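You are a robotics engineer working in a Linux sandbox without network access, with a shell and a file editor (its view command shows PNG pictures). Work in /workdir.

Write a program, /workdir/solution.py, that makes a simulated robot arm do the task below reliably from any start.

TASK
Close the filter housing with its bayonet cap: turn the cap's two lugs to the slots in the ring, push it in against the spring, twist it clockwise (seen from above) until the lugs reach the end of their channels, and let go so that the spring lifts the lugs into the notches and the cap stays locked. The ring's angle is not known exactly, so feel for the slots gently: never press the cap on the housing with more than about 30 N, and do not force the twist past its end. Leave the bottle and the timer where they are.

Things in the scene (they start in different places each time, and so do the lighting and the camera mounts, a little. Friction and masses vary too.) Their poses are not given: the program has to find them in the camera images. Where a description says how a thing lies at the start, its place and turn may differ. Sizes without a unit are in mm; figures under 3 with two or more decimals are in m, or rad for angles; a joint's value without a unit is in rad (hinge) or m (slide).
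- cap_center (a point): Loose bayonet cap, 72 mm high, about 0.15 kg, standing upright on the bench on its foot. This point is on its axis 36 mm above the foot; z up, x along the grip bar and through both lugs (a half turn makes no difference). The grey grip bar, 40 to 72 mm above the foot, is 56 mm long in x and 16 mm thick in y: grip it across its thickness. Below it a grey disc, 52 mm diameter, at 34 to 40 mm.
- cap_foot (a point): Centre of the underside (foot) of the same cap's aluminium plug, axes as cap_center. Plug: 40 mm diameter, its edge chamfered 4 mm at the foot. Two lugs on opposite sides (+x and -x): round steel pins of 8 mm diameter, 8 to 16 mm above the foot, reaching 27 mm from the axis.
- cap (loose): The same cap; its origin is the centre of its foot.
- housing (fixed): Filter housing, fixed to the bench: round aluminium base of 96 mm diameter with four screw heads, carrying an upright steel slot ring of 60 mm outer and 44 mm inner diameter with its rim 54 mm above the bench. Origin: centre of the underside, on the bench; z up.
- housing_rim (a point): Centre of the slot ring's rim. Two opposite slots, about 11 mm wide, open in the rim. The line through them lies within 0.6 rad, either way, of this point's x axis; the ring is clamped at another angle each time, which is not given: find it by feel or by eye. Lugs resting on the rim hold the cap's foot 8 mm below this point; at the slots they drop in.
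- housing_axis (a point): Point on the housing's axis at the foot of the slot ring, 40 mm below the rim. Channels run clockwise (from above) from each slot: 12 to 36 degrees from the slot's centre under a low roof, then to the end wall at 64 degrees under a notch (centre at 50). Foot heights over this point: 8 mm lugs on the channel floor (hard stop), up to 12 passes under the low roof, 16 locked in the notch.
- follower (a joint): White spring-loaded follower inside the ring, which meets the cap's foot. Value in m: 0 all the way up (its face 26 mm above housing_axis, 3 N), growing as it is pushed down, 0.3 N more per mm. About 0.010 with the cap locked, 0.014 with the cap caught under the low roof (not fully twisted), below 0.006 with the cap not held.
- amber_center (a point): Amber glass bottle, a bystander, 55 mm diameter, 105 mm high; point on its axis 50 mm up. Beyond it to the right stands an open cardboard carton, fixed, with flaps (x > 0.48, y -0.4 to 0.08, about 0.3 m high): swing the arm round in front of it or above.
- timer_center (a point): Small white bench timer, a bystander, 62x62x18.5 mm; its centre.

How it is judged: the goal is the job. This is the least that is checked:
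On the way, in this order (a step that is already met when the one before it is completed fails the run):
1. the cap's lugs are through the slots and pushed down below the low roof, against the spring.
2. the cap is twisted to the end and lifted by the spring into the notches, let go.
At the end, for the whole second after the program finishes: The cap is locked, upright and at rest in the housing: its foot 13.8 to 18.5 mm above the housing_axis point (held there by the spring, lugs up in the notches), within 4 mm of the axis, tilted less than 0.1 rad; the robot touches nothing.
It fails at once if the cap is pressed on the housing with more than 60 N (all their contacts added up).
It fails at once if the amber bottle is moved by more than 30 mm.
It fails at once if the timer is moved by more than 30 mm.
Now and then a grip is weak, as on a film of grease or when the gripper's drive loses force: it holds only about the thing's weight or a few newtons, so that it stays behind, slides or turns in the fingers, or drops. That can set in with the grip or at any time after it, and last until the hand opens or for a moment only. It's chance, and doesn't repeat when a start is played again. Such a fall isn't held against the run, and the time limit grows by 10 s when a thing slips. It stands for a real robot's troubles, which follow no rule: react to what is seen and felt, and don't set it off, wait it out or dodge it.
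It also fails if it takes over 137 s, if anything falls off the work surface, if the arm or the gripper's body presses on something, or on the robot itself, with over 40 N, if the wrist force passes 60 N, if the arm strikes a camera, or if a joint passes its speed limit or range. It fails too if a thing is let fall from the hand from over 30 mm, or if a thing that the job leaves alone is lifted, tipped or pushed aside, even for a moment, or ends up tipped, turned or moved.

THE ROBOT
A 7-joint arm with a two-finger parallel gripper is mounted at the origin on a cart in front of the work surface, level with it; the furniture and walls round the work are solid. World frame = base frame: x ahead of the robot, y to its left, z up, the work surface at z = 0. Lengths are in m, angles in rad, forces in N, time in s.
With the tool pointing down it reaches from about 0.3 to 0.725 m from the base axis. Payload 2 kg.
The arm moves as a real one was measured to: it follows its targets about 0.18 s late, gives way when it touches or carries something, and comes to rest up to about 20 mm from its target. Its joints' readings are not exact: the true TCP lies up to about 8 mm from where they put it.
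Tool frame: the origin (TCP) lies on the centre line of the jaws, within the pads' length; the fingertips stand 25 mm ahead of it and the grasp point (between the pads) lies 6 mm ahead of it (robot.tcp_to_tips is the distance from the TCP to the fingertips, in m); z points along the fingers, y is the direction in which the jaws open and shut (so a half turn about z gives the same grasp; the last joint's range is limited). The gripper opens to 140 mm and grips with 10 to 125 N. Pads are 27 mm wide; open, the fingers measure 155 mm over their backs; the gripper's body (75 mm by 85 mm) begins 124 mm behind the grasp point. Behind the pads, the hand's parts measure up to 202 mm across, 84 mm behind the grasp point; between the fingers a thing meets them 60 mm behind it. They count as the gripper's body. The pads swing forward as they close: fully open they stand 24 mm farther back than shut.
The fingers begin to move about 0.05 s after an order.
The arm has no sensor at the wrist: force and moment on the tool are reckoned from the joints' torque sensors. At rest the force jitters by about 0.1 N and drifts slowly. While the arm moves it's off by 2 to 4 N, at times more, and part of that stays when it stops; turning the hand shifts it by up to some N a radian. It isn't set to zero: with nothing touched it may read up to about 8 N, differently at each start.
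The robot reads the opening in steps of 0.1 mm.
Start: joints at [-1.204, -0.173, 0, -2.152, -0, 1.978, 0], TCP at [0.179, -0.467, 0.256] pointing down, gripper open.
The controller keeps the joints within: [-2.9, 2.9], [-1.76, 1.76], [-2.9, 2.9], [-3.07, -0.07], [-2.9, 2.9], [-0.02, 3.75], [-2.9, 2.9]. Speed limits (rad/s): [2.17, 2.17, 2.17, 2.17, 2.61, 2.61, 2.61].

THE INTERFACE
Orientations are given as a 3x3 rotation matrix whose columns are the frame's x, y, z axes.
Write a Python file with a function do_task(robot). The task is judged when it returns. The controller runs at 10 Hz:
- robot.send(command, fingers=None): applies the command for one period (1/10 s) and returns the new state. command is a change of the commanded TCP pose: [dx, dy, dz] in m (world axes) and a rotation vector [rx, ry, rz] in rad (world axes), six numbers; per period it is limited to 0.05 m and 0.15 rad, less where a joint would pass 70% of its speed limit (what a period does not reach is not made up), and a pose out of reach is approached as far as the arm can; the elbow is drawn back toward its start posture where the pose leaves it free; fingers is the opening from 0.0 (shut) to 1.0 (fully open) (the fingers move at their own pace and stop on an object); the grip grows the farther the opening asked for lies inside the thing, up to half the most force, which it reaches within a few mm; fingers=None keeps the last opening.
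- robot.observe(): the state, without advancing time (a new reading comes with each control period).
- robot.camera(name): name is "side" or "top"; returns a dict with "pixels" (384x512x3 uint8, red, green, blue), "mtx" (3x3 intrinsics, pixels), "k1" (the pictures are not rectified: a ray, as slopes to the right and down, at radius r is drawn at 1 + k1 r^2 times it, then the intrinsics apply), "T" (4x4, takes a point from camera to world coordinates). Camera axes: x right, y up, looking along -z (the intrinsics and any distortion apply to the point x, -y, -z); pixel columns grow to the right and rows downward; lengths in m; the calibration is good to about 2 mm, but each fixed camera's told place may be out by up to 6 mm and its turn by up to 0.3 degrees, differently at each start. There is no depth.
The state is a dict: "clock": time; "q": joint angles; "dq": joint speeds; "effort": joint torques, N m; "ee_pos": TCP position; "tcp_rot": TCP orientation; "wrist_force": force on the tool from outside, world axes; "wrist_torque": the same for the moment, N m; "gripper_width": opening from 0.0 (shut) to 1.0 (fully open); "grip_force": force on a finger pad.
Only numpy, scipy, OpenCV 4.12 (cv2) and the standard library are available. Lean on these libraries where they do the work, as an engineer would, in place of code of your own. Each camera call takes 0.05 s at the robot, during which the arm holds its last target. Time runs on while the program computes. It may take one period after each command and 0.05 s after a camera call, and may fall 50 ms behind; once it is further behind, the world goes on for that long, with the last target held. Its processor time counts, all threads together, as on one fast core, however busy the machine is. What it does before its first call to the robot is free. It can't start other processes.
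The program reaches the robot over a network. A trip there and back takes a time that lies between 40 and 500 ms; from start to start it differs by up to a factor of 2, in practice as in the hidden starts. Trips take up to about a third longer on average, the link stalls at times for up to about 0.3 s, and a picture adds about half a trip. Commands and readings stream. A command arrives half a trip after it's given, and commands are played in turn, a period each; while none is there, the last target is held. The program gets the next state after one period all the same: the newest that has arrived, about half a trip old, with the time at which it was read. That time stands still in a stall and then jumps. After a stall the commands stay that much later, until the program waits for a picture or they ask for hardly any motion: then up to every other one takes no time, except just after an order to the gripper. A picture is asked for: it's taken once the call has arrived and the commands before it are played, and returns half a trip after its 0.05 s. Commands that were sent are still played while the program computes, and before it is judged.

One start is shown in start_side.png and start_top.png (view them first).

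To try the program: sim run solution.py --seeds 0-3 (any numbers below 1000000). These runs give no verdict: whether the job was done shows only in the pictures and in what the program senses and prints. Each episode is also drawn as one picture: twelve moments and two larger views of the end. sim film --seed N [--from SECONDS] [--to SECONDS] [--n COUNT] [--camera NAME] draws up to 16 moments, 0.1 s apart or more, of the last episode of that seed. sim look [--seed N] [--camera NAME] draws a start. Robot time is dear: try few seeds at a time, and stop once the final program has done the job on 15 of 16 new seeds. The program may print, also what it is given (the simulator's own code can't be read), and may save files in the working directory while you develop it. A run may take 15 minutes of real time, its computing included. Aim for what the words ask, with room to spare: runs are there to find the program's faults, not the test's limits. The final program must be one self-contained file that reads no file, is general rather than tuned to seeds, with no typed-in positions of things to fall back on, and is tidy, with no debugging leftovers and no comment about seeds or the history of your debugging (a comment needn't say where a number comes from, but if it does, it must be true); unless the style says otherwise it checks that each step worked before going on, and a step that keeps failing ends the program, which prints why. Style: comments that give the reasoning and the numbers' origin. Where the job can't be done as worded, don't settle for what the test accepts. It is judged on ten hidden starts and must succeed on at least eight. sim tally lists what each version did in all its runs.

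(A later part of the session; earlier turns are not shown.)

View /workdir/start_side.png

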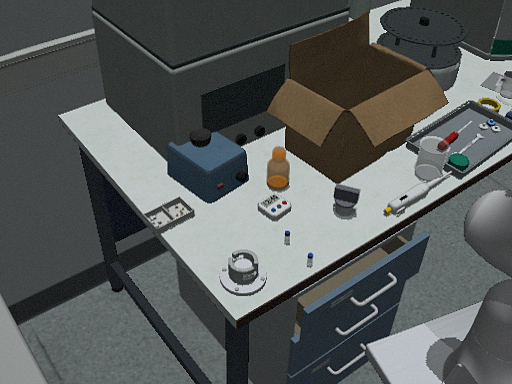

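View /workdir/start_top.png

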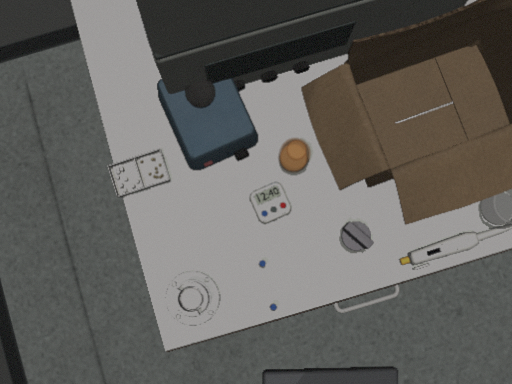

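```bash
cd /workdir; python3 - <<'E'
from pl import *
from util import *
L=[]
for k in (103,107):
    log,P,ev=pickle.load(open(f'data/run{k}.pkl','rb'));print('\n'.join(e[:160] for e in ev));print()
    for n,c,s in P[:6]: L.append(cv2.resize(c['pixels'][100:292,220:476],None,fx=2,fy=2,interpolation=cv2.INTER_CUBIC))
save('a.png',grid(L,3))
show(pickle.load(open('data/run103.pkl','rb'))[0],4,t0=6,t1=20)
print('\n'.join(e[:160] for e in pickle.load(open('data/run106.pkl','rb'))[2][-8:]))
show(pickle.load(open('data/run106.pkl','rb'))[0],4,['twist','creep'],t0=40)
log=pickle.load(open('data/run102.pkl','rb'))[0];show([l for l in log if l[0] in('carry','enter_bore','twist','creep','ease_up') and l[3]['grip_force']<58],2)
E
```

View /workdir/a.png

```text
  1.1 locate (0.8140, [523.1  72.5   0. ], [519.4  66.5   0. ], 0.0000)
  1.1 find_slots -0.7854
  1.2 cap_in_housing (0.1799, [518.4  67.5  22. ], 0.4014) h231.1 yaw-69.0 F0.0 shift[-1.9 -3.   0. ] tool[ 0.   0.  23.7] rel[-342.4 -534.9]
  2.8 locate (1.0304, [467.5 213.1   0. ], [462.4 210.5   0. ], 1.0559)
  2.8 choose_lean 0.0000 h231.1 yaw-69.0 F0.0 shift[-1.9 -3.   0. ] tool[ 0.   0.  23.7] rel[-342.4 -534.9]
  9.4 find_fingertips (0.7201, [478.3 207.1  98.5])
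  9.4 sight_hand (, [459.4 215.4  98.5]) h98.5 yaw62.4 F0.0 shift[18.9 -8.3  0. ] tool[ 0.   0.  23.7] rel[-41.1 140.6]
 23.3 let_go  h150.7 yaw62.0 F0.0 shift[18.9 -8.3  0. ] tool[ 0.   0.  23.7] rel[-62.8 140.1]
 23.9 cap_in_housing (0.1715, [518.4  67.5  22. ], 0.4014) h150.7 yaw62.0 F0.0 shift[18.9 -8.3  0. ] tool[ 0.   0.  23.7] rel[-62.8 140.1]
 23.9 choose_lean 0.0000 h150.7 yaw62.0 F0.0 shift[18.9 -8.3  0. ] tool[ 0.   0.  23.7] rel[-62.8 140.1]
 25.9 find_fingertips (0.5841, [431.9 215.8  79.6])
 25.9 sight_hand (, [436.5 213.   79.6]) h79.6 yaw60.3 F0.0 shift[-4.6  2.8  0. ] tool[ 0.   0.  23.7] rel[-87.5 149.3]
 35.3 touch_disc 0.0034 h43.4 yaw58.3 F7.6 shift[-4.6  2.8  0. ] tool[ 0.   0.  23.7] rel[-50.9 145.8]
 37.8 pick True h1.0 yaw58.3 F0.0 shift[-1.5  1.1 -3.4] tool[-3.7 -0.  66.4] rel[-47.8 142.2]
 44.0 carry  h97.0 yaw-46.1 F0.0 shift[-1.5  1.1 -3.4] tool[-3.7 -0.  66.4] rel[-2.7  6.2]
 44.6 find_fingertips (0.6078, [533.   62.9 136.8])
 44.6 sight_hand (, [526.   66.8 140.1]) h95.4 yaw-46.3 F0.0 shift[ 7.  -3.9 -3.4] tool[-3.7 -0.  66.4] rel[11.3 -0.5]
 55.5 set_down  h0.3 yaw62.6 F8.1 shift[ 7.  -3.9 -3.4] tool[-3.7 -0.  66.4] rel[-51.7 143.8]
 58.9 let_go  h174.0 yaw62.6 F0.0 shift[ 7.  -3.9 -3.4] tool[ 0.   0.  23.7] rel[-43.3 148.8]
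 59.5 cap_in_housing (0.1719, [518.4  67.5  22. ], 0.4014) h174.0 yaw62.6 F0.0 shift[ 7.  -3.9 -3.4] tool[ 0.   0.  23.7] rel[-43.3 148.8]
 59.5 choose_lean 0.0000 h174.0 yaw62.6 F0.0 shift[ 7.  -3.9 -3.4] tool[ 0.   0.  23.7] rel[-43.3 148.8]
 61.6 find_fingertips (0.6844, [471.6 211.2 102.1])
 61.6 sight_hand (, [447.6 222.6 105.4]) h102.1 yaw64.0 F0.0 shift[ 24.  -11.4  -3.4] tool[ 0.   0.  23.7] rel[-47.8 144.7]
 71.2 touch_disc 0.0057 h42.4 yaw65.3 F3.6 shift[ 24.  -11.4  -3.4] tool[ 0.   0.  23.7] rel[-65.8 154.1]
 78.9 let_go  h178.7 yaw63.3 F0.0 shift[ 26.4 -12.5  -5.7] tool[ 0.   0.  23.7] rel[-58.9 156.4]
 79.5 cap_in_housing (0.1866, [518.4  67.5  22. ], 0.4014) h178.7 yaw63.3 F0.0 shift[ 26.4 -12.5  -5.7] tool[ 0.   0.  23.7] rel[-58.9 156.4]
 79.5 choose_lean 0.0000 h178.7 yaw63.3 F0.0 shift[ 26.4 -12.5  -5.7] tool[ 0.   0.  23.7] rel[-58.9 156.4]
 81.5 find_fingertips (0.5688, [482.  207.5 106.6])
 81.5 sight_hand (, [430.2 232.8 112.3]) h106.6 yaw61.3 F0.0 shift[ 51.9 -25.3  -5.7] tool[ 0.   0.  23.7] rel[-37.4 141. ]
 95.0 let_go  h171.1 yaw61.1 F0.0 shift[ 51.9 -25.3  -5.7] tool[ 0.   0.  23.7] rel[-58.6 157.4]

  1.4 locate (0.8492, [481.6  33.2   0. ], [483.   41.5   0. ], 0.0000)
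  1.5 find_slots -0.9425
  1.6 cap_in_housing (0.2165, [484.   42.5  22. ], 2.0595) h231.1 yaw-69.0 F0.0 shift[0.7 4.2 0. ] tool[ 0.   0.  23.7] rel[-303.5 -502.8]
  3.1 locate (1.0628, [526.6 354.2   0. ], [526.6 364.8   0. ], 3.0020)
  3.1 choose_lean 0.0000 h231.1 yaw-69.0 F0.0 shift[0.7 4.2 0. ] tool[ 0.   0.  23.7] rel[-303.5 -502.8]
  9.3 find_fingertips (0.8077, [519.9 358.7  95.2])
  9.3 sight_hand (, [525.  356.8  95.2]) h95.2 yaw-6.3 F0.0 shift[-5.   1.9  0. ] tool[ 0.   0.  23.7] rel[ 36.9 317.2]
 17.6 touch_disc 0.0040 h44.0 yaw-7.6 F3.1 shift[-5.   1.9  0. ] tool[ 0.   0.  23.7] rel[ 45.1 324.7]
 20.0 pick True h1.0 yaw-7.6 F0.0 shift[-0.9  0.6 -4. ] tool[-7.5  0.  67.6] rel[ 44.5 324.9]
 26.8 carry  h96.9 yaw-53.7 F0.0 shift[-0.9  0.6 -4. ] tool[-7.5  0.  67.6] rel[ 2.8 11.1]
 27.5 find_fingertips (0.8291, [490.2  43.6 139.3])
 27.5 sight_hand (, [491.6  42.  143.3]) h96.9 yaw-54.2 F0.0 shift[-1.4  1.6 -4. ] tool[-7.5  0.  67.6] rel[1.7 8.4]
 27.5 sight_held_cap  h96.9 yaw-54.2 F0.0 shift[-1.4  1.6 -4. ] tool[-6.  -1.5 67.5] rel[3.8 8. ]
 39.6 enter_bore  h21.0 yaw-55.1 F13.4 shift[-1.4  1.6 -4. ] tool[-6.  -1.5 67.5] rel[ 3.1 -1. ]
 44.1 creep False h21.2 yaw-62.3 F11.6 shift[-1.4  1.6 -4. ] tool[-6.  -1.5 67.5] rel[ 4.  -0.1]
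 54.8 creep True h21.5 yaw-109.3 F11.0 shift[-1.4  1.6 -4. ] tool[-6.  -1.5 67.5] rel[5.  0.1]
 55.0 twist  h21.4 yaw-109.3 F10.9 shift[-1.4  1.6 -4. ] tool[-6.  -1.5 67.5] rel[5.  0.1]
 57.9 ease_up  h29.4 yaw-107.2 F0.4 shift[-1.4  1.6 -4. ] tool[-6.  -1.5 67.5] rel[5.  0.4]
 60.7 let_go  h168.2 yaw-107.2 F0.0 shift[-1.4  1.6 -4. ] tool[ 0.   0.  23.7] rel[ 5.4 -5. ]
 61.5 cap_in_housing (0.8466, [484.   42.5  28.5], 1.1170) h168.2 yaw-107.2 F0.0 shift[-1.4  1.6 -4. ] tool[ 0.   0.  23.7] rel[ 5.4 -5. ]
 61.5 cap_in_housing (0.8466, [484.   42.5  28.5], 1.1170) h168.2 yaw-107.2 F0.0 shift[-1.4  1.6 -4. ] tool[ 0.   0.  23.7] rel[ 5.4 -5. ]
 63.4 find_fingertips (0.8520, [486.   43.2 131.6])
 63.4 sight_hand (, [489.1  38.8 135.6]) h131.6 yaw-115.9 F0.0 shift[-3.2  4.4 -4. ] tool[ 0.   0.  23.7] rel[3.  1.7]
 70.4 pick False h28.7 yaw-116.2 F0.0 shift[-3.2  4.4 -4. ] tool[-0.7 -0.  67.5] rel[0.8 1.6]
 77.1 let_go  h165.9 yaw-114.2 F0.0 shift[-3.2  4.4 -4. ] tool[ 0.   0.  23.7] rel[6.2 2. ]
 77.8 cap_in_housing (0.8016, [484.   42.5  30. ], 1.3788) h165.9 yaw-114.2 F0.0 shift[-3.2  4.4 -4. ] tool[ 0.   0.  23.7] rel[6.2 2. ]
 79.8 find_fingertips (0.8658, [484.3  43.5 129.9])
 79.8 sight_hand (, [487.2  39.7 133.9]) h129.9 yaw-101.0 F0.0 shift[-2.9  3.9 -4. ] tool[ 0.   0.  23.7] rel[1.3 2. ]
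 86.8 pick False h30.1 yaw-100.6 F0.0 shift[-2.9  3.9 -4. ] tool[-0.4 -0.  66.6] rel[0.5 1.2]
 89.8 creep False h21.6 yaw-100.6 F17.5 shift[-2.9  3.9 -4. ] tool[-0.4 -0.  66.6] rel[2.2 1.2]
 97.5 creep True h21.9 yaw-108.5 F11.4 shift[-2.9  3.9 -4. ] tool[-0.4 -0.  66.6] rel[1.3 1.7]
 97.7 twist  h21.9 yaw-108.5 F11.4 shift[-2.9  3.9 -4. ] tool[-0.4 -0.  66.6] rel[1.3 1.7]
100.6 ease_up  h30.1 yaw-106.3 F1.9 shift[-2.9  3.9 -4. ] tool[-0.4 -0.  66.6] rel[1.5 1.8]
103.3 let_go  h161.5 yaw-106.3 F0.0 shift[-2.9  3.9 -4. ] tool[ 0.   0.  23.7] rel[5.8 1.5]
104.1 cap_in_housing (0.8056, [484.   42.5  28.5], 1.2915) h161.5 yaw-106.3 F0.0 shift[-2.9  3.9 -4. ] tool[ 0.   0.  23.7] rel[5.8 1.5]

go         6.2 [338.3 -46.1 226.9] e [23.1 47.9 -3.1] y47.5 [ 0.7 -0.6 13.8] F [-2.5  0.3  3.3] Tz-0.01 w42.0 g0
go         6.6 [349.0  -9.2 221.0] e [24.9 37.1 -4.4] y57.7 [ 0.6 -0.3  3.9] F [-2.5  0.4  2.0] Tz-0.07 w42.0 g0
go         7.0 [ 355.5    5.6  218.9] e [ 57.6 102.6 -25.2] y60.8 [ 0.4 -0.3  0.8] F [-2.2  1.0  2.1] Tz0.19 w42.0 g0
go         7.4 [ 383.9   59.4  204.6] e [ 68.3 129.3 -33.8] y62.5 [ 0.7  0.4 -0.8] F [-0.7  1.0  3.2] Tz0.20 w42.0 g0
go         7.8 [ 424.2  151.1  180.0] e [ 40.0  62.4 -18.5] y62.4 [-0.2  0.2 -0.7] F [-1.4  0.6  2.7] Tz0.02 w42.0 g0
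go         8.2 [ 451.7  207.8  161.4] e [ 12.6   5.7 -29.7] y62.4 [-0.6 -0.6 -0.7] F [-1.5  2.3  3.7] Tz0.23 w42.0 g0
pick       8.5 [ 457.9  213.3  150.2] e [  6.4   0.2 -26.5] y62.4 [-0.7 -0.7 -0.7] F [-1.8  0.8  4.3] Tz0.08 w42.0 g0
go         9.6 [ 459.9  215.0  122.2] e [-11.0   2.4   1.5] y62.4 [-0.8 -1.2 -0.7] F [-2.0  1.5  3.3] Tz0.20 w42.0 g0
pick      10.0 [ 453.1  219.1  119.1] e [-12.1   4.6   4.7] y62.5 [-0.6 -1.4 -0.8] F [-1.3  1.2  3.1] Tz0.15 w42.0 g0
pick      10.4 [ 444.7  222.0  118.2] e [-3.7  1.6  9.2] y62.5 [-0.4 -1.3 -0.9] F [-2.5  2.8  3.4] Tz0.39 w42.0 g0
pick      10.8 [ 443.3  220.1  120.5] e [-2.3  3.6  7.0] y62.3 [-0.4 -1.1 -0.6] F [-3.8  2.1  2.1] Tz0.31 w42.0 g0
pick      11.2 [ 442.9  219.8  121.4] e [-1.9  3.8  6.0] y62.2 [-0.4 -1.0 -0.6] F [-3.0  2.0  2.6] Tz0.30 w42.0 g0
go_to_hei 11.6 [ 442.4  219.9  121.5] e [ 0.2  2.1 -2.9] y62.2 [-0.4 -1.0 -0.5] F [-2.9  2.1  2.8] Tz0.30 w42.0 g0
go_to_hei 12.0 [ 443.0  218.7  121.2] e [ -0.5   3.3 -27.4] y62.0 [-0.5 -1.0 -0.3] F [-2.7  1.3  3.1] Tz0.20 w42.0 g0
go_to_hei 12.4 [ 442.3  218.6  100.4] e [  0.2   3.4 -21.0] y62.0 [-0.7 -0.8 -0.3] F [-0.9  2.4  4.4] Tz0.32 w42.0 g0
pick      12.8 [ 444.8  220.0   99.0] e [ -2.1   1.2 -19.6] y62.1 [-0.7 -0.1 -0.4] F [-5.3 -0.7 16.6] Tz0.21 w42.0 g8
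pick      13.2 [ 444.9  220.3   99.0] e [ -2.3   1.0 -19.6] y62.1 [-0.6 -0.0 -0.5] F [-5.6 -0.1 17.6] Tz0.32 w42.0 g8
pick      13.6 [ 445.4  220.0   98.9] e [ -2.7   1.2 -19.5] y62.1 [-0.7  0.1 -0.5] F [-5.6 -0.8 16.9] Tz0.17 w42.0 g7
pick      14.0 [ 445.6  220.2   98.9] e [ -2.9   1.0 -19.5] y62.1 [-0.7  0.2 -0.5] F [-6.1 -1.4 17.4] Tz0.14 w42.0 g7
pick      14.4 [ 445.5  220.2   98.9] e [ -5.1   0.0 -19.5] y62.1 [-0.7  0.2 -0.5] F [-6.6 -1.0 17.6] Tz0.15 w42.0 g7
pick      14.8 [ 445.4  220.0   98.8] e [ -5.0   0.2 -19.4] y62.1 [-0.7  0.2 -0.4] F [-5.6 -1.2 17.8] Tz0.12 w42.0 g8
pick      15.2 [ 445.3  219.9   98.8] e [ -5.0   0.3 -19.4] y62.1 [-0.7  0.3 -0.4] F [-5.8 -1.6 17.6] Tz0.05 w42.0 g8
pick      15.6 [ 445.3  220.0   98.8] e [ -7.0  -0.8 -19.4] y62.1 [-0.7  0.3 -0.4] F [-6.3 -1.7 16.3] Tz0.05 w42.0 g7
pick      16.0 [ 445.2  219.7   98.7] e [ -6.9  -0.6 -19.3] y62.1 [-0.7  0.4 -0.4] F [-4.4 -2.0 18.4] Tz-0.00 w42.0 g8
pick      16.4 [ 445.2  219.9   98.8] e [ -6.8  -0.7 -19.3] y62.1 [-0.8  0.4 -0.4] F [-4.7 -2.8 17.7] Tz-0.08 w42.0 g7
pick      16.8 [ 445.1  219.8   98.7] e [ -8.8  -1.6 -19.3] y62.1 [-0.8  0.5 -0.4] F [-5.6 -2.5 18.7] Tz-0.09 w42.0 g8
pick      17.2 [ 445.0  219.6   98.7] e [ -8.7  -1.4 -19.3] y62.1 [-0.8  0.5 -0.4] F [-4.8 -1.7 18.9] Tz-0.03 w42.0 g8
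pick      17.6 [ 444.9  219.6   98.6] e [ -8.6  -1.4 -19.2] y62.1 [-0.9  0.6 -0.4] F [-4.7 -0.8 18.9] Tz0.11 w42.0 g8
pick      18.0 [ 444.9  219.6   98.7] e [-10.3  -2.3 -19.2] y62.1 [-0.9  0.7 -0.4] F [-3.4  0.8 18.4] Tz0.39 w42.0 g7
pick      18.4 [ 444.8  219.5   98.6] e [-10.2  -2.2 -19.2] y62.1 [-0.9  0.7 -0.4] F [-2.5 -0.4 18.6] Tz0.17 w42.0 g8
pick      18.8 [ 444.9  218.9   98.6] e [-10.3  -1.6 -19.2] y62.0 [-1.0  0.9 -0.4] F [-3.0  2.7 17.4] Tz0.26 w42.0 g7
touch_dis 19.2 [ 444.8  219.1   98.6] e [ -7.8  -6.7 -25.2] y62.0 [-1.0  0.9 -0.4] F [-3.3  3.7 17.9] Tz0.44 w42.0 g7
touch_dis 19.6 [ 444.8  219.2   98.6] e [ -7.9  -6.8 -27.8] y62.1 [-1.0  0.9 -0.4] F [-3.6  3.3 18.3] Tz0.42 w42.0 g7
 26.9 sight_held_cap  h98.2 yaw-26.8 F0.0 shift[-1.7 -2.6 -3.5] tool[-8.7 -0.5 67.2] rel[-1.2  1.9]
 34.6 enter_bore  h21.5 yaw-25.2 F16.9 shift[-1.7 -2.6 -3.5] tool[-8.7 -0.5 67.2] rel[1.8 1.2]
 39.1 creep False h21.8 yaw-32.5 F10.3 shift[-1.7 -2.6 -3.5] tool[-8.7 -0.5 67.2] rel[2.6 1.5]
 46.6 creep True h22.2 yaw-75.4 F8.8 shift[-1.7 -2.6 -3.5] tool[-8.7 -0.5 67.2] rel[3.9 3.2]
 46.8 twist  h22.2 yaw-75.4 F8.8 shift[-1.7 -2.6 -3.5] tool[-8.7 -0.5 67.2] rel[3.9 3.2]
 49.7 ease_up  h30.0 yaw-73.3 F-0.4 shift[-1.7 -2.6 -3.5] tool[-8.7 -0.5 67.2] rel[3.1 3.1]
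 52.5 let_go  h173.9 yaw-73.2 F0.0 shift[-1.7 -2.6 -3.5] tool[ 0.   0.  23.7] rel[ 8.8 -2.6]
 53.1 cap_in_housing (0.7409, [526.1  77.4  28.5], 1.8850) h173.9 yaw-73.2 F0.0 shift[-1.7 -2.6 -3.5] tool[ 0.   0.  23.7] rel[ 8.8 -2.6]
twist     40.2 [ 536.4   75.8   92.6] e [-2.0 -0.1 -6.1] y-37.6 [ 0.4 -0.1 -9.3] F [-4.6 -2.9 10.1] Tz0.30 w13.6 g65
twist     40.5 [ 535.9   75.5   92.6] e [-2.5 -0.6 -6.1] y-43.4 [  0.4  -0.1 -11.7] F [-3.8 -2.8 11.6] Tz0.22 w13.6 g65
twist     41.0 [ 535.2   74.8   92.7] e [-3.0 -0.4 -6.2] y-51.8 [  0.4  -0.2 -11.5] F [-4.5 -2.3 10.7] Tz0.24 w13.6 g65
twist     41.4 [ 534.5   74.3   92.7] e [-3.2 -0.2 -6.3] y-59.1 [  0.4  -0.2 -10.8] F [-3.7  0.1  9.6] Tz0.02 w13.6 g65
twist     41.8 [ 534.0   74.0   92.8] e [-2.8  0.0 -6.3] y-64.9 [ 0.4 -0.2 -8.9] F [-2.0 -1.0 10.4] Tz-0.01 w13.6 g65
twist     42.2 [ 533.4   73.7   92.8] e [-2.5  0.2 -6.4] y-70.7 [ 0.4 -0.2 -3.7] F [-2.6  0.2  9.6] Tz-0.06 w13.6 g65
twist     42.6 [ 533.2   73.7   92.9] e [-2.1  0.2 -6.4] y-72.8 [ 0.4 -0.2 -1.6] F [-3.3 -0.7  8.8] Tz0.06 w13.6 g65
twist     43.0 [ 533.2   73.7   92.9] e [-2.0  0.2 -6.4] y-72.9 [ 0.4 -0.2 -1.4] F [-2.9 -0.6  9.0] Tz0.01 w13.6 g65
creep     43.4 [ 533.2   73.7   92.9] e [-2.1  0.2 -6.4] y-72.9 [ 0.4 -0.2 -2.4] F [-3.1 -0.4  8.9] Tz0.03 w13.6 g65
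creep     43.8 [ 533.1   73.7   92.9] e [-2.1  0.2 -6.4] y-73.3 [ 0.4 -0.2 -2.1] F [-3.0  0.2  9.5] Tz-0.02 w13.6 g65
creep     44.2 [ 533.1   73.7   92.9] e [-2.2  0.2 -6.4] y-73.8 [ 0.4 -0.2 -2.6] F [-2.4 -0.0  9.4] Tz0.00 w13.6 g65
creep     44.6 [ 533.0   73.8   92.9] e [-2.2  0.1 -6.4] y-74.1 [ 0.4 -0.2 -2.3] F [-2.7 -0.1  9.7] Tz0.09 w13.6 g65
creep     45.0 [ 532.9   73.9   92.9] e [-2.2 -0.1 -6.5] y-74.6 [ 0.4 -0.2 -2.8] F [-2.3 -0.1  9.1] Tz0.11 w13.6 g65
creep     45.4 [ 532.8   74.0   92.9] e [-2.1 -0.2 -6.5] y-74.9 [ 0.4 -0.2 -2.4] F [-2.4 -0.1  9.4] Tz0.17 w13.6 g65
creep     45.8 [ 532.6   74.2   93.0] e [-1.9 -0.3 -6.5] y-75.4 [ 0.4 -0.2 -2.0] F [-2.8  0.8  8.8] Tz0.19 w13.6 g65
creep     46.2 [ 532.6   74.2   93.0] e [-1.8 -0.3 -6.5] y-75.4 [ 0.4 -0.2 -2.0] F [-2.8  0.6  8.9] Tz0.20 w13.6 g65
creep     46.6 [ 532.6   74.2   93.0] e [-1.8 -0.4 -6.5] y-75.4 [ 0.4 -0.2 -1.9] F [-2.8  0.4  8.8] Tz0.18 w13.6 g65
carry     21.5 [ 468.4  339.0  137.3] e [-2.5  2.3 37.6] y30.0 [ 0.5  0.7  0.1] F [ 1.5 -2.4 -0.7] Tz-0.07 w14.7 g33
carry     21.8 [ 468.6  339.0  154.6] e [-2.6  2.3 20.3] y30.0 [ 0.5  0.7  0.2] F [ 3.0 -1.1 -3.6] Tz-0.08 w14.7 g33
carry     21.9 [ 468.7  339.1  161.9] e [-2.7  2.2 13.0] y30.0 [ 0.5  0.8  0.2] F [ 2.9 -2.3 -2.7] Tz-0.10 w14.7 g33
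carry     22.2 [ 468.7  339.1  163.7] e [-2.7  2.2 11.2] y30.0 [ 0.5  0.8  0.2] F [ 3.1 -1.4 -2.7] Tz-0.08 w14.7 g33
carry     22.4 [ 468.6  339.0  163.7] e [-2.7  2.3 11.2] y30.0 [ 0.5  0.8  0.2] F [ 3.0 -1.7 -2.9] Tz-0.09 w14.7 g33
carry     24.9 [ 446.0  193.4  167.6] e [ -3.6 -27.7   7.3] y14.7 [ 0.7 -1.3  1.1] F [ 2.8 -2.9 -1.4] Tz-0.09 w14.7 g33
carry     25.1 [ 443.7  178.2  167.8] e [ -1.3 -12.5   7.1] y14.7 [ 0.5 -1.3  1.2] F [ 1.2 -1.7 -1.5] Tz-0.04 w14.7 g33
enter_bor 27.2 [ 437.5  162.7  150.8] e [  2.5   0.4 -12.0] y14.9 [ 0.2 -0.7  1.0] F [ 1.7 -3.6  0.5] Tz-0.08 w14.7 g33
enter_bor 27.4 [ 434.6  164.8  141.9] e [  9.2 -12.1  -3.1] y15.3 [ 0.3 -0.7  0.6] F [ 1.6 -0.8 -0.9] Tz-0.06 w14.7 g33
enter_bor 27.5 [ 435.7  161.5  137.5] e [ 4.4  1.5  1.3] y14.9 [ 0.3 -0.7  0.9] F [ 2.8 -1.6 -0.8] Tz-0.07 w14.7 g33
enter_bor 27.8 [ 435.7  160.3  135.1] e [ 8.1 -7.6  3.7] y14.9 [ 0.4 -0.8  0.9] F [ 2.1 -1.6 -3.1] Tz-0.06 w14.7 g33
enter_bor 27.9 [ 438.0  155.4  135.1] e [ 2.0  7.7  3.7] y14.8 [ 0.4 -0.7  1.0] F [ 2.4 -2.4 -2.3] Tz-0.07 w14.7 g33
enter_bor 28.2 [ 436.7  158.5  134.9] e [ 7.1 -5.8  3.9] y15.2 [ 0.4 -0.7  0.6] F [ 2.2 -2.0 -3.7] Tz-0.09 w14.7 g33
enter_bor 28.3 [ 437.6  156.0  134.8] e [ 2.4  7.1  4.0] y15.0 [ 0.4 -0.7  0.9] F [ 1.7 -2.2 -3.9] Tz-0.07 w14.7 g33
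enter_bor 28.6 [ 436.7  158.4  134.7] e [ 9.5 -3.5  4.1] y15.3 [ 0.5 -0.6  0.5] F [ 1.9 -3.2 -1.8] Tz-0.11 w14.7 g33
enter_bor 28.8 [ 437.9  155.4  134.7] e [ 4.5  9.9  4.1] y15.0 [ 0.4 -0.6  0.9] F [ 2.2 -4.4 -0.8] Tz-0.11 w14.7 g33
enter_bor 28.9 [ 436.9  158.4  134.7] e [ 9.3 -3.5  4.1] y15.4 [ 0.5 -0.6  0.4] F [ 2.2 -3.1 -0.9] Tz-0.11 w14.7 g33
enter_bor 29.1 [ 438.1  156.5  134.8] e [ 4.4  8.8  4.0] y15.1 [ 0.5 -0.5  0.7] F [ 3.0 -3.3 -1.7] Tz-0.11 w14.7 g33
enter_bor 29.3 [ 437.5  159.2  134.8] e [ 8.7 -4.2  4.1] y15.5 [ 0.5 -0.5  0.4] F [ 3.3 -2.3 -2.1] Tz-0.11 w14.7 g33
enter_bor 29.5 [ 438.6  156.6  134.8] e [ 3.9  8.7  4.1] y15.1 [ 0.5 -0.5  0.7] F [ 4.1 -2.4 -2.8] Tz-0.09 w14.7 g33
enter_bor 29.7 [ 437.8  159.0  134.7] e [ 9.8 -2.6  4.1] y15.5 [ 0.6 -0.4  0.4] F [ 2.7 -1.3 -2.0] Tz-0.08 w14.7 g33
enter_bor 29.9 [ 438.7  156.8  134.7] e [  5.2  10.0   4.1] y15.2 [ 0.6 -0.4  0.7] F [ 4.0 -2.1 -2.8] Tz-0.09 w14.7 g33
enter_bor 30.2 [ 438.1  158.8  134.7] e [ 9.5 -2.4  4.1] y15.4 [ 0.6 -0.4  0.4] F [ 4.2 -2.1 -1.8] Tz-0.11 w14.7 g33
enter_bor 30.4 [ 439.3  157.3  134.8] e [ 4.6  9.5  4.0] y15.2 [ 0.6 -0.4  0.6] F [ 3.4 -2.7 -3.6] Tz-0.10 w14.7 g33
enter_bor 30.6 [ 438.8  159.4  134.7] e [ 8.8 -3.0  4.1] y15.5 [ 0.6 -0.4  0.3] F [ 3.5 -2.6 -2.5] Tz-0.11 w14.7 g33
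enter_bor 30.8 [ 439.8  157.8  134.7] e [ 4.1  9.0  4.1] y15.3 [ 0.6 -0.4  0.6] F [ 3.5 -3.2 -2.1] Tz-0.12 w14.7 g33
enter_bor 30.9 [ 439.3  159.3  134.7] e [ 8.3 -2.9  4.1] y15.5 [ 0.7 -0.4  0.4] F [ 3.6 -3.6 -2.2] Tz-0.14 w14.7 g33
enter_bor 31.2 [ 440.1  157.9  134.7] e [  3.7  10.0   4.1] y15.3 [ 0.7 -0.4  0.6] F [ 3.8 -4.0 -2.1] Tz-0.14 w14.7 g33
enter_bor 31.4 [ 439.7  159.2  134.7] e [ 7.8 -1.6  4.1] y15.5 [ 0.7 -0.4  0.4] F [ 2.9 -5.2 -2.0] Tz-0.16 w14.7 g33
enter_bor 31.6 [ 440.3  158.1  134.7] e [ 3.5  9.8  4.1] y15.3 [ 0.7 -0.4  0.5] F [ 4.0 -3.3 -2.3] Tz-0.12 w14.7 g33
enter_bor 31.8 [ 439.7  159.8  134.7] e [ 7.8 -2.2  4.2] y15.6 [ 0.7 -0.4  0.3] F [ 2.4 -3.9 -2.4] Tz-0.12 w14.7 g33
enter_bor 31.9 [ 440.2  158.8  134.6] e [ 3.6  9.1  4.2] y15.4 [ 0.7 -0.4  0.4] F [ 2.3 -4.0 -1.9] Tz-0.11 w14.7 g33
enter_bor 32.1 [ 439.9  159.9  134.6] e [ 7.6 -2.3  4.2] y15.6 [ 0.7 -0.3  0.3] F [ 1.9 -4.1 -2.6] Tz-0.12 w14.7 g33
enter_bor 32.3 [ 440.4  159.0  134.6] e [ 3.4  9.0  0.2] y15.4 [ 0.7 -0.3  0.4] F [ 1.8 -3.6 -2.5] Tz-0.12 w14.7 g33
enter_bor 32.5 [ 440.1  159.8  134.6] e [ 7.4 -2.3 -3.8] y15.6 [ 0.7 -0.3  0.3] F [ 1.4 -4.4 -3.5] Tz-0.12 w14.7 g33
enter_bor 32.7 [ 440.4  159.0  134.5] e [ 3.4  8.9 -7.2] y15.4 [ 0.7 -0.3  0.4] F [ 1.8 -4.5 -3.2] Tz-0.11 w14.7 g33
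enter_bor 33.0 [ 439.4  159.4  131.9] e [ 8.1 -1.8 -5.9] y15.5 [ 0.8 -0.5  0.3] F [ 2.0 -2.0 -2.5] Tz-0.07 w14.7 g33
enter_bor 33.1 [ 441.1  159.3  129.3] e [ 2.7  8.7 -5.7] y15.5 [ 0.8 -0.4  0.4] F [ 1.9 -2.8 -3.1] Tz-0.10 w14.7 g33
enter_bor 33.4 [ 440.3  159.7  124.6] e [ 7.2 -2.2 -4.6] y15.6 [ 0.8 -0.6  0.3] F [ 2.0 -3.0 -2.2] Tz-0.10 w14.7 g33
enter_bor 33.5 [ 441.1  159.3  123.7] e [ 2.7  8.7 -6.9] y15.5 [ 0.8 -0.5  0.4] F [ 1.2 -2.6 -1.4] Tz-0.07 w14.7 g33
enter_bor 33.8 [ 440.4  159.8  120.7] e [ 7.0 -2.2 -5.9] y15.6 [ 0.8 -0.5  0.3] F [ 1.1 -4.0 -3.0] Tz-0.10 w14.7 g33
enter_bor 34.0 [ 442.1  159.9  118.1] e [ 1.6  8.1 -5.4] y15.5 [ 0.8 -0.3  0.4] F [ 2.3 -3.4 -2.2] Tz-0.10 w14.7 g33
enter_bor 34.2 [ 440.7  160.0  114.3] e [ 6.7 -2.4 -5.1] y15.6 [ 0.8 -0.6  0.3] F [ 2.1 -3.0 -0.7] Tz-0.16 w14.7 g33
enter_bor 34.4 [ 441.8  160.6  113.4] e [ 1.8  7.3 -6.6] y15.6 [ 0.7 -0.4  0.3] F [ 2.1 -3.1 -1.0] Tz-0.17 w14.7 g33
enter_bor 34.5 [ 440.5  161.0  110.8] e [ 6.7 -3.5 -6.6] y15.7 [ 0.8 -0.5  0.2] F [ 3.3 -2.2  0.3] Tz-0.11 w14.7 g33
enter_bor 34.7 [ 441.2  160.8  110.4] e [  2.1   7.0 -10.2] y15.6 [ 0.7 -0.3  0.2] F [ 2.5 -1.6  2.5] Tz-0.13 w14.7 g33
enter_bor 35.0 [ 441.6  161.3  109.2] e [  5.2  -4.0 -12.3] y15.6 [ 0.7 -0.2  0.2] F [ 3.1 -1.5  1.4] Tz-0.10 w14.7 g33
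enter_bor 35.1 [ 442.6  161.3  107.7] e [  0.3   6.3 -12.3] y15.6 [ 0.6 -0.1  0.3] F [ 2.6 -0.2  1.6] Tz-0.11 w14.7 g33
enter_bor 35.4 [ 442.2  161.5  104.3] e [  4.3  -4.3 -12.4] y15.6 [ 0.6 -0.1  0.2] F [ 2.7 -2.9  3.6] Tz-0.12 w14.8 g33
enter_bor 35.6 [ 443.0  161.4  102.3] e [ -0.5   6.1 -14.4] y15.6 [ 0.6  0.0  0.3] F [ 2.3 -2.6  3.6] Tz-0.15 w14.8 g33
enter_bor 35.8 [ 442.5  161.5  100.6] e [  3.6  -4.5 -15.3] y15.6 [ 0.6  0.0  0.2] F [ 3.1 -2.3  5.0] Tz-0.12 w14.9 g33
enter_bor 36.0 [ 443.2  161.5   98.7] e [ -1.0   5.8 -15.6] y15.6 [ 0.5  0.1  0.3] F [ 0.9 -0.7  4.4] Tz-0.10 w14.9 g33
enter_bor 36.1 [ 442.9  161.7   95.5] e [  2.8  -4.8 -16.4] y15.6 [ 0.5  0.1  0.2] F [ 2.1 -1.8  5.6] Tz-0.09 w14.9 g33
enter_bor 36.3 [ 443.1  161.6   94.3] e [ -1.2   5.7 -18.8] y15.6 [ 0.5  0.2  0.3] F [ 1.5 -0.9  7.0] Tz-0.09 w14.9 g33
enter_bor 36.5 [ 442.9  161.8   92.5] e [  2.5  -5.0 -18.7] y15.6 [ 0.5  0.2  0.2] F [ 2.8 -2.8  7.5] Tz-0.09 w14.9 g33
enter_bor 36.8 [ 443.2  161.7   89.8] e [ -1.8   5.4 -17.7] y15.6 [ 0.4  0.3  0.3] F [ 0.0 -2.6 14.1] Tz-0.13 w15.0 g36
enter_bor 37.0 [ 443.3  161.8   89.8] e [  1.2  -5.4 -19.2] y15.6 [ 0.4  0.3  0.2] F [ 0.8 -3.4 13.3] Tz-0.12 w15.0 g33
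enter_bor 37.2 [ 443.7  161.8   89.8] e [ -3.6   4.8 -19.3] y15.6 [ 0.4  0.4  0.3] F [ 0.1 -2.5 12.2] Tz-0.11 w15.0 g33
enter_bor 37.4 [ 443.8  162.0   89.6] e [ -0.3  -5.8 -19.1] y15.6 [ 0.4  0.5  0.2] F [ 0.2 -2.6 14.4] Tz-0.10 w15.2 g33
twist     37.6 [ 444.6  162.1   89.7] e [ -3.0  -0.8 -14.6] y15.6 [ 0.3  0.6  0.0] F [-0.1 -1.8 11.5] Tz-0.08 w15.2 g32
twist     37.7 [ 444.4  162.2   89.5] e [-2.8 -0.9 -7.1] y15.6 [ 0.3  0.6  0.0] F [-0.1 -3.5 15.5] Tz-0.08 w15.2 g34
creep     38.0 [ 444.7  162.0   89.6] e [-3.3 -0.9 -5.8] y15.6 [ 0.3  0.6 -2.6] F [-0.6 -1.2 13.9] Tz-0.07 w15.2 g33
creep     38.2 [ 444.8  162.1   89.7] e [-3.5 -1.0 -6.0] y15.6 [ 0.3  0.6 -2.6] F [-0.1 -1.5 10.4] Tz-0.07 w15.2 g32
creep     38.3 [ 444.9  162.1   89.8] e [-3.2 -0.9 -6.1] y15.6 [ 0.3  0.6 -2.6] F [ 0.5 -1.7  8.4] Tz-0.09 w15.2 g31
creep     38.6 [ 444.8  162.2   89.8] e [-2.7 -0.8 -6.1] y14.7 [ 0.3  0.6 -1.7] F [ 1.3 -2.3  7.8] Tz-0.07 w15.2 g30
creep     38.7 [ 444.8  162.1   89.8] e [-2.3 -0.7 -6.1] y14.5 [ 0.3  0.6 -3.0] F [ 1.6 -2.7  7.7] Tz-0.08 w15.0 g31
creep     39.0 [ 444.8  162.2   89.9] e [-2.0 -0.6 -6.1] y14.5 [ 0.3  0.6 -3.0] F [ 1.7 -2.7  7.6] Tz-0.07 w15.0 g33
creep     39.1 [ 444.8  162.2   89.8] e [-1.9 -0.6 -6.1] y14.4 [ 0.3  0.6 -2.9] F [ 1.6 -3.0  7.9] Tz-0.07 w15.0 g33
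creep     39.3 [ 444.8  162.2   89.8] e [-1.9 -0.5 -6.1] y13.3 [ 0.3  0.6 -1.9] F [ 2.4 -2.2  8.1] Tz-0.08 w15.0 g33
creep     39.5 [ 444.9  162.2   89.9] e [-1.8 -0.6 -6.1] y13.0 [ 0.3  0.6 -3.0] F [ 2.1 -2.0  8.0] Tz-0.06 w15.0 g33
creep     39.8 [ 444.8  162.2   89.9] e [-1.8 -0.6 -6.1] y12.9 [ 0.3  0.6 -3.0] F [ 2.1 -1.6  8.0] Tz-0.06 w15.0 g33
creep     40.0 [ 444.9  162.1   89.9] e [-1.9 -0.6 -6.1] y12.9 [ 0.3  0.6 -2.9] F [ 2.4 -1.8  8.0] Tz-0.04 w15.0 g33
creep     40.1 [ 444.9  162.1   89.9] e [-1.9 -0.6 -6.1] y11.8 [ 0.3  0.6 -1.9] F [ 1.8 -2.5  7.6] Tz-0.07 w15.0 g33
creep     40.3 [ 444.9  162.1   89.9] e [-1.8 -0.6 -6.1] y11.5 [ 0.3  0.6 -3.0] F [ 1.8 -1.8  7.8] Tz-0.06 w15.0 g33
creep     40.6 [ 444.9  162.1   89.9] e [-1.8 -0.6 -6.1] y11.4 [ 0.3  0.6 -3.0] F [ 1.8 -1.7  7.9] Tz-0.04 w15.0 g33
creep     40.8 [ 444.9  162.1   89.9] e [-1.8 -0.6 -6.1] y11.3 [ 0.3  0.6 -2.8] F [ 1.7 -1.5  7.8] Tz-0.04 w15.0 g33
creep     40.9 [ 444.9  162.1   89.9] e [-1.8 -0.6 -6.1] y10.2 [ 0.3  0.6 -1.7] F [ 1.5 -1.8  7.5] Tz-0.06 w15.0 g33
creep     41.1 [ 444.9  162.1   89.9] e [-1.7 -0.6 -6.1] y10.0 [ 0.3  0.6 -3.0] F [ 1.5 -1.6  7.8] Tz-0.05 w15.0 g33
creep     41.3 [ 444.9  162.1   89.9] e [-1.7 -0.6 -6.1] y9.9 [ 0.3  0.6 -3.0] F [ 1.6 -1.6  7.9] Tz-0.04 w15.0 g33
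creep     41.6 [ 444.9  162.1   89.9] e [-1.7 -0.6 -6.1] y9.8 [ 0.3  0.6 -2.9] F [ 1.9 -1.9  7.8] Tz-0.06 w15.0 g33
creep     41.8 [ 444.9  162.0   89.9] e [-1.8 -0.5 -6.1] y8.7 [ 0.3  0.6 -1.7] F [ 3.0 -2.6  7.2] Tz-0.09 w15.0 g33
twist     42.0 [ 444.9  162.0   89.9] e [-1.7 -0.5 -6.1] y8.5 [ 0.3  0.6 -1.7] F [ 3.1 -2.4  7.5] Tz-0.07 w15.0 g33
twist     42.1 [ 444.9  162.0   89.9] e [-1.6 -0.6 -6.1] y8.4 [ 0.3  0.6 -2.8] F [ 3.0 -2.3  7.4] Tz-0.08 w15.0 g33
twist     42.4 [ 444.9  162.0   89.9] e [-1.6 -0.6 -6.1] y8.4 [ 0.3  0.6 -4.9] F [ 3.0 -2.5  7.5] Tz-0.09 w15.0 g33
twist     42.5 [ 444.9  162.0   89.9] e [-1.5 -0.7 -6.1] y8.2 [ 0.3  0.6 -7.5] F [ 2.9 -2.7  7.3] Tz-0.09 w15.0 g33
twist     42.7 [ 444.9  162.0   89.9] e [-1.4 -0.8 -6.1] y7.0 [ 0.3  0.6 -9.9] F [ 2.1 -3.5  6.7] Tz-0.09 w15.0 g33
twist     43.0 [ 445.0  161.9   89.9] e [-1.2 -0.8 -6.1] y4.5 [  0.3   0.6 -11.4] F [ 2.3 -3.5  6.5] Tz-0.09 w15.0 g33
twist     43.2 [ 445.0  161.7   89.9] e [-1.1 -0.8 -6.1] y1.5 [  0.3   0.6 -12.6] F [ 2.6 -2.6  6.5] Tz-0.06 w15.0 g33
twist     43.3 [ 445.1  161.6   89.9] e [-1.1 -0.9 -6.1] y-1.6 [  0.3   0.6 -13.8] F [ 1.6 -2.1  7.7] Tz-0.06 w15.0 g33
twist     43.5 [ 445.2  161.2   89.9] e [-1.2 -0.7 -6.1] y-5.4 [  0.3   0.6 -14.3] F [ 1.0 -2.9  6.8] Tz-0.04 w15.0 g33
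twist     43.8 [ 445.5  160.4   89.9] e [-1.5 -0.1 -6.1] y-10.2 [  0.3   0.6 -13.5] F [ 1.4 -2.7  8.1] Tz-0.01 w15.0 g33
twist     43.9 [ 445.7  159.8   89.9] e [-1.8  0.3 -6.1] y-14.1 [  0.3   0.6 -13.1] F [ 1.2 -4.3  7.9] Tz-0.04 w15.0 g33
twist     44.2 [ 445.9  159.1   89.9] e [-2.1  0.8 -6.1] y-18.9 [  0.3   0.6 -11.3] F [-0.5 -3.2  9.3] Tz0.04 w15.0 g34
twist     44.4 [ 445.9  158.5   89.8] e [-2.2  1.2 -6.1] y-22.6 [ 0.3  0.6 -9.7] F [-1.2 -3.5 10.1] Tz0.06 w15.0 g34
twist     44.6 [ 445.7  158.1   89.8] e [-2.3  1.6 -6.1] y-26.3 [ 0.3  0.5 -7.1] F [-1.0 -4.7  9.5] Tz0.03 w15.0 g34
twist     44.7 [ 445.6  157.9   89.8] e [-2.2  1.8 -6.1] y-28.2 [ 0.3  0.5 -5.3] F [-2.0 -4.9  8.0] Tz0.02 w15.0 g34
twist     44.9 [ 445.4  157.6   89.8] e [-2.0  2.1 -6.1] y-30.6 [ 0.3  0.5 -2.9] F [-2.6 -4.2  9.2] Tz0.06 w15.0 g34
twist     45.1 [ 445.3  157.4   89.8] e [-1.9  2.3 -6.1] y-31.8 [ 0.3  0.5 -1.7] F [-2.7 -3.8  9.5] Tz0.07 w15.0 g34
twist     45.4 [ 445.3  157.4   89.8] e [-1.9  2.3 -6.0] y-32.1 [ 0.3  0.4 -1.5] F [-2.3 -4.1  9.3] Tz0.05 w15.0 g34
twist     45.5 [ 445.3  157.4   89.8] e [-1.9  2.2 -6.1] y-32.1 [ 0.3  0.4 -1.5] F [-2.4 -4.3  9.1] Tz0.07 w15.0 g34
twist     45.7 [ 445.3  157.4   89.8] e [-1.9  2.2 -6.1] y-32.1 [ 0.3  0.4 -1.5] F [-2.6 -4.2  9.2] Tz0.06 w15.0 g34
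creep     45.9 [ 445.3  157.4   89.8] e [-1.9  2.2 -6.1] y-32.1 [ 0.3  0.4 -2.5] F [-2.5 -4.1  8.9] Tz0.05 w15.0 g33
creep     46.1 [ 445.3  157.4   89.8] e [-1.9  2.2 -6.1] y-32.1 [ 0.3  0.4 -2.5] F [-2.7 -4.1  9.2] Tz0.05 w15.0 g33
creep     46.4 [ 445.3  157.4   89.8] e [-1.9  2.2 -6.1] y-32.2 [ 0.3  0.4 -2.4] F [-2.8 -4.0  9.4] Tz0.06 w15.0 g33
creep     46.5 [ 445.2  157.3   89.8] e [-1.8  2.3 -6.1] y-32.9 [ 0.3  0.4 -1.7] F [-2.5 -4.7  9.1] Tz0.06 w15.0 g33
creep     46.7 [ 445.2  157.3   89.8] e [-1.8  2.2 -6.1] y-33.0 [ 0.3  0.4 -2.5] F [-2.4 -4.6  9.4] Tz0.05 w15.0 g33
creep     47.0 [ 445.2  157.3   89.8] e [-1.8  2.2 -6.0] y-33.1 [ 0.3  0.4 -2.5] F [-2.6 -4.7  9.6] Tz0.05 w15.0 g33
creep     47.1 [ 445.2  157.3   89.8] e [-1.9  2.2 -6.1] y-33.1 [ 0.3  0.4 -2.5] F [-2.5 -4.6  9.5] Tz0.08 w15.0 g33
creep     47.4 [ 445.1  157.2   89.8] e [-1.8  2.3 -6.0] y-33.8 [ 0.4  0.4 -1.7] F [-2.1 -4.9 10.6] Tz0.10 w15.0 g33
creep     47.6 [ 445.1  157.2   89.8] e [-1.9  2.2 -6.0] y-33.9 [ 0.4  0.4 -2.6] F [-1.8 -5.4 10.6] Tz0.11 w15.0 g33
creep     47.8 [ 445.1  157.2   89.8] e [-2.0  2.2 -6.0] y-33.9 [ 0.4  0.4 -2.6] F [-1.8 -5.4 10.4] Tz0.11 w15.0 g33
creep     47.9 [ 445.1  157.2   89.8] e [-2.0  2.2 -6.0] y-34.0 [ 0.4  0.4 -2.6] F [-1.7 -5.4 10.5] Tz0.11 w15.0 g33
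creep     48.1 [ 445.0  157.1   89.8] e [-1.9  2.3 -6.0] y-34.7 [ 0.4  0.4 -1.9] F [-0.1 -5.5 10.5] Tz0.16 w15.0 g33
creep     48.4 [ 445.0  157.1   89.8] e [-2.0  2.3 -6.1] y-34.8 [ 0.4  0.4 -2.7] F [-0.2 -5.5 10.7] Tz0.18 w15.0 g33
creep     48.6 [ 445.0  157.0   89.8] e [-2.0  2.3 -6.0] y-34.8 [ 0.4  0.4 -2.7] F [-0.2 -5.4 10.8] Tz0.18 w15.0 g33
creep     48.7 [ 445.0  157.0   89.8] e [-2.0  2.3 -6.0] y-34.8 [ 0.4  0.4 -2.7] F [-0.2 -5.7 10.8] Tz0.18 w15.0 g33
creep     49.0 [ 444.8  156.8   89.8] e [-1.8  2.5 -6.0] y-35.6 [ 0.4  0.3 -1.9] F [-0.9 -4.9 11.4] Tz0.19 w15.0 g33
creep     49.1 [ 444.7  156.7   89.8] e [-1.8  2.6 -6.0] y-35.8 [ 0.4  0.3 -1.8] F [-0.7 -5.3 11.4] Tz0.20 w15.0 g33
creep     49.4 [ 444.7  156.7   89.8] e [-1.9  2.5 -6.0] y-35.8 [ 0.4  0.3 -2.8] F [-0.5 -5.0 11.3] Tz0.22 w15.0 g33
creep     49.5 [ 444.7  156.7   89.8] e [-1.9  2.5 -6.0] y-35.8 [ 0.4  0.3 -2.8] F [-0.6 -5.1 11.3] Tz0.20 w15.0 g33
creep     49.7 [ 444.6  156.6   89.8] e [-1.8  2.6 -6.0] y-36.2 [ 0.4  0.3 -2.3] F [-0.3 -5.6 10.6] Tz0.21 w15.0 g33
creep     49.9 [ 444.5  156.4   89.8] e [-1.6  2.8 -6.0] y-36.7 [ 0.4  0.3 -1.8] F [-0.7 -5.4  9.7] Tz0.21 w15.0 g33
creep     50.1 [ 444.5  156.4   89.8] e [-1.4  2.9 -6.0] y-36.8 [ 0.4  0.3 -2.8] F [-0.4 -5.1  9.5] Tz0.23 w15.0 g33
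creep     50.4 [ 444.5  156.4   89.8] e [-1.3  2.9 -6.0] y-36.8 [ 0.4  0.3 -2.8] F [-0.6 -5.0  9.5] Tz0.22 w15.0 g33
creep     50.5 [ 444.5  156.4   89.8] e [-1.2  2.9 -6.0] y-36.8 [ 0.4  0.3 -2.7] F [-0.8 -5.3  9.9] Tz0.23 w15.0 g33
creep     50.8 [ 444.2  156.1   89.8] e [-1.0  3.2 -6.0] y-37.6 [ 0.4  0.2 -1.9] F [-0.7 -5.3  9.9] Tz0.23 w15.0 g33
creep     51.0 [ 444.2  156.0   89.8] e [-0.9  3.3 -6.0] y-37.8 [ 0.4  0.2 -1.8] F [-0.6 -5.1  9.8] Tz0.23 w15.0 g33
creep     51.2 [ 444.2  156.0   89.8] e [-0.9  3.2 -6.0] y-37.8 [ 0.4  0.2 -2.8] F [-0.5 -5.3  9.8] Tz0.24 w15.0 g33
creep     51.4 [ 444.2  156.0   89.8] e [-0.9  3.2 -6.0] y-37.8 [ 0.4  0.2 -2.8] F [-0.5 -5.2  9.8] Tz0.23 w15.0 g33
creep     51.5 [ 444.0  155.8   89.8] e [-0.8  3.4 -6.0] y-38.3 [ 0.4  0.2 -2.3] F [-0.3 -5.3 10.0] Tz0.24 w15.0 g33
creep     51.8 [ 443.9  155.8   89.7] e [-0.7  3.5 -6.0] y-38.6 [ 0.4  0.2 -1.9] F [ 0.0 -5.5 10.0] Tz0.29 w15.0 g33
creep     52.0 [ 443.9  155.8   89.8] e [-0.7  3.5 -6.0] y-38.7 [ 0.4  0.2 -1.9] F [ 0.0 -5.4 10.2] Tz0.29 w15.0 g33
creep     52.2 [ 443.9  155.8   89.8] e [-0.8  3.5 -6.0] y-38.7 [ 0.4  0.2 -1.9] F [-0.1 -5.4 10.2] Tz0.30 w15.0 g33
creep     52.3 [ 443.9  155.8   89.8] e [-0.8  3.5 -6.0] y-38.7 [ 0.4  0.2 -1.9] F [-0.1 -5.4 10.0] Tz0.29 w15.0 g33
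creep     52.5 [ 443.9  155.8   89.7] e [-0.8  3.5 -6.0] y-38.7 [ 0.4  0.2 -1.9] F [-0.1 -5.4 10.1] Tz0.30 w15.0 g33
twist     52.7 [ 443.9  155.8   89.8] e [-0.8  3.6 -6.0] y-38.7 [ 0.4  0.2  1.8] F [-0.1 -5.4 10.2] Tz0.29 w15.0 g33
ease_up   54.5 [ 444.0  155.7   97.6] e [ 0.3  4.1  7.8] y-36.6 [ 0.3  0.4  1.1] F [ 2.4 -3.4  3.5] Tz0.01 w14.9 g33
ease_up   54.8 [ 443.9  155.7   98.1] e [ 0.9  4.3  7.3] y-36.6 [ 0.3  0.4  1.1] F [ 2.7 -3.0  0.1] Tz0.01 w14.9 g33
ease_up   55.0 [ 443.9  155.7   98.2] e [ 1.4  4.5  7.2] y-36.6 [ 0.3  0.4  1.1] F [ 2.7 -2.9 -0.3] Tz0.01 w14.9 g33
ease_up   55.1 [ 443.9  155.7   98.2] e [ 1.8  4.6  7.2] y-36.6 [ 0.3  0.4  1.1] F [ 2.8 -2.9 -0.6] Tz0.00 w14.9 g33
ease_up   55.4 [ 443.9  155.7   98.2] e [ 2.1  4.7  7.2] y-36.6 [ 0.3  0.4  1.1] F [ 2.7 -2.8 -1.0] Tz0.01 w14.8 g33
ease_up   55.5 [ 443.9  155.7   98.2] e [ 2.2  4.8  7.2] y-36.6 [ 0.3  0.4  1.1] F [ 2.8 -2.8 -1.2] Tz0.00 w14.8 g33
ease_up   55.7 [ 443.9  155.8   98.2] e [ 2.3  4.8  7.2] y-36.6 [ 0.3  0.4  1.1] F [ 2.7 -2.7 -1.4] Tz-0.01 w14.8 g33
```

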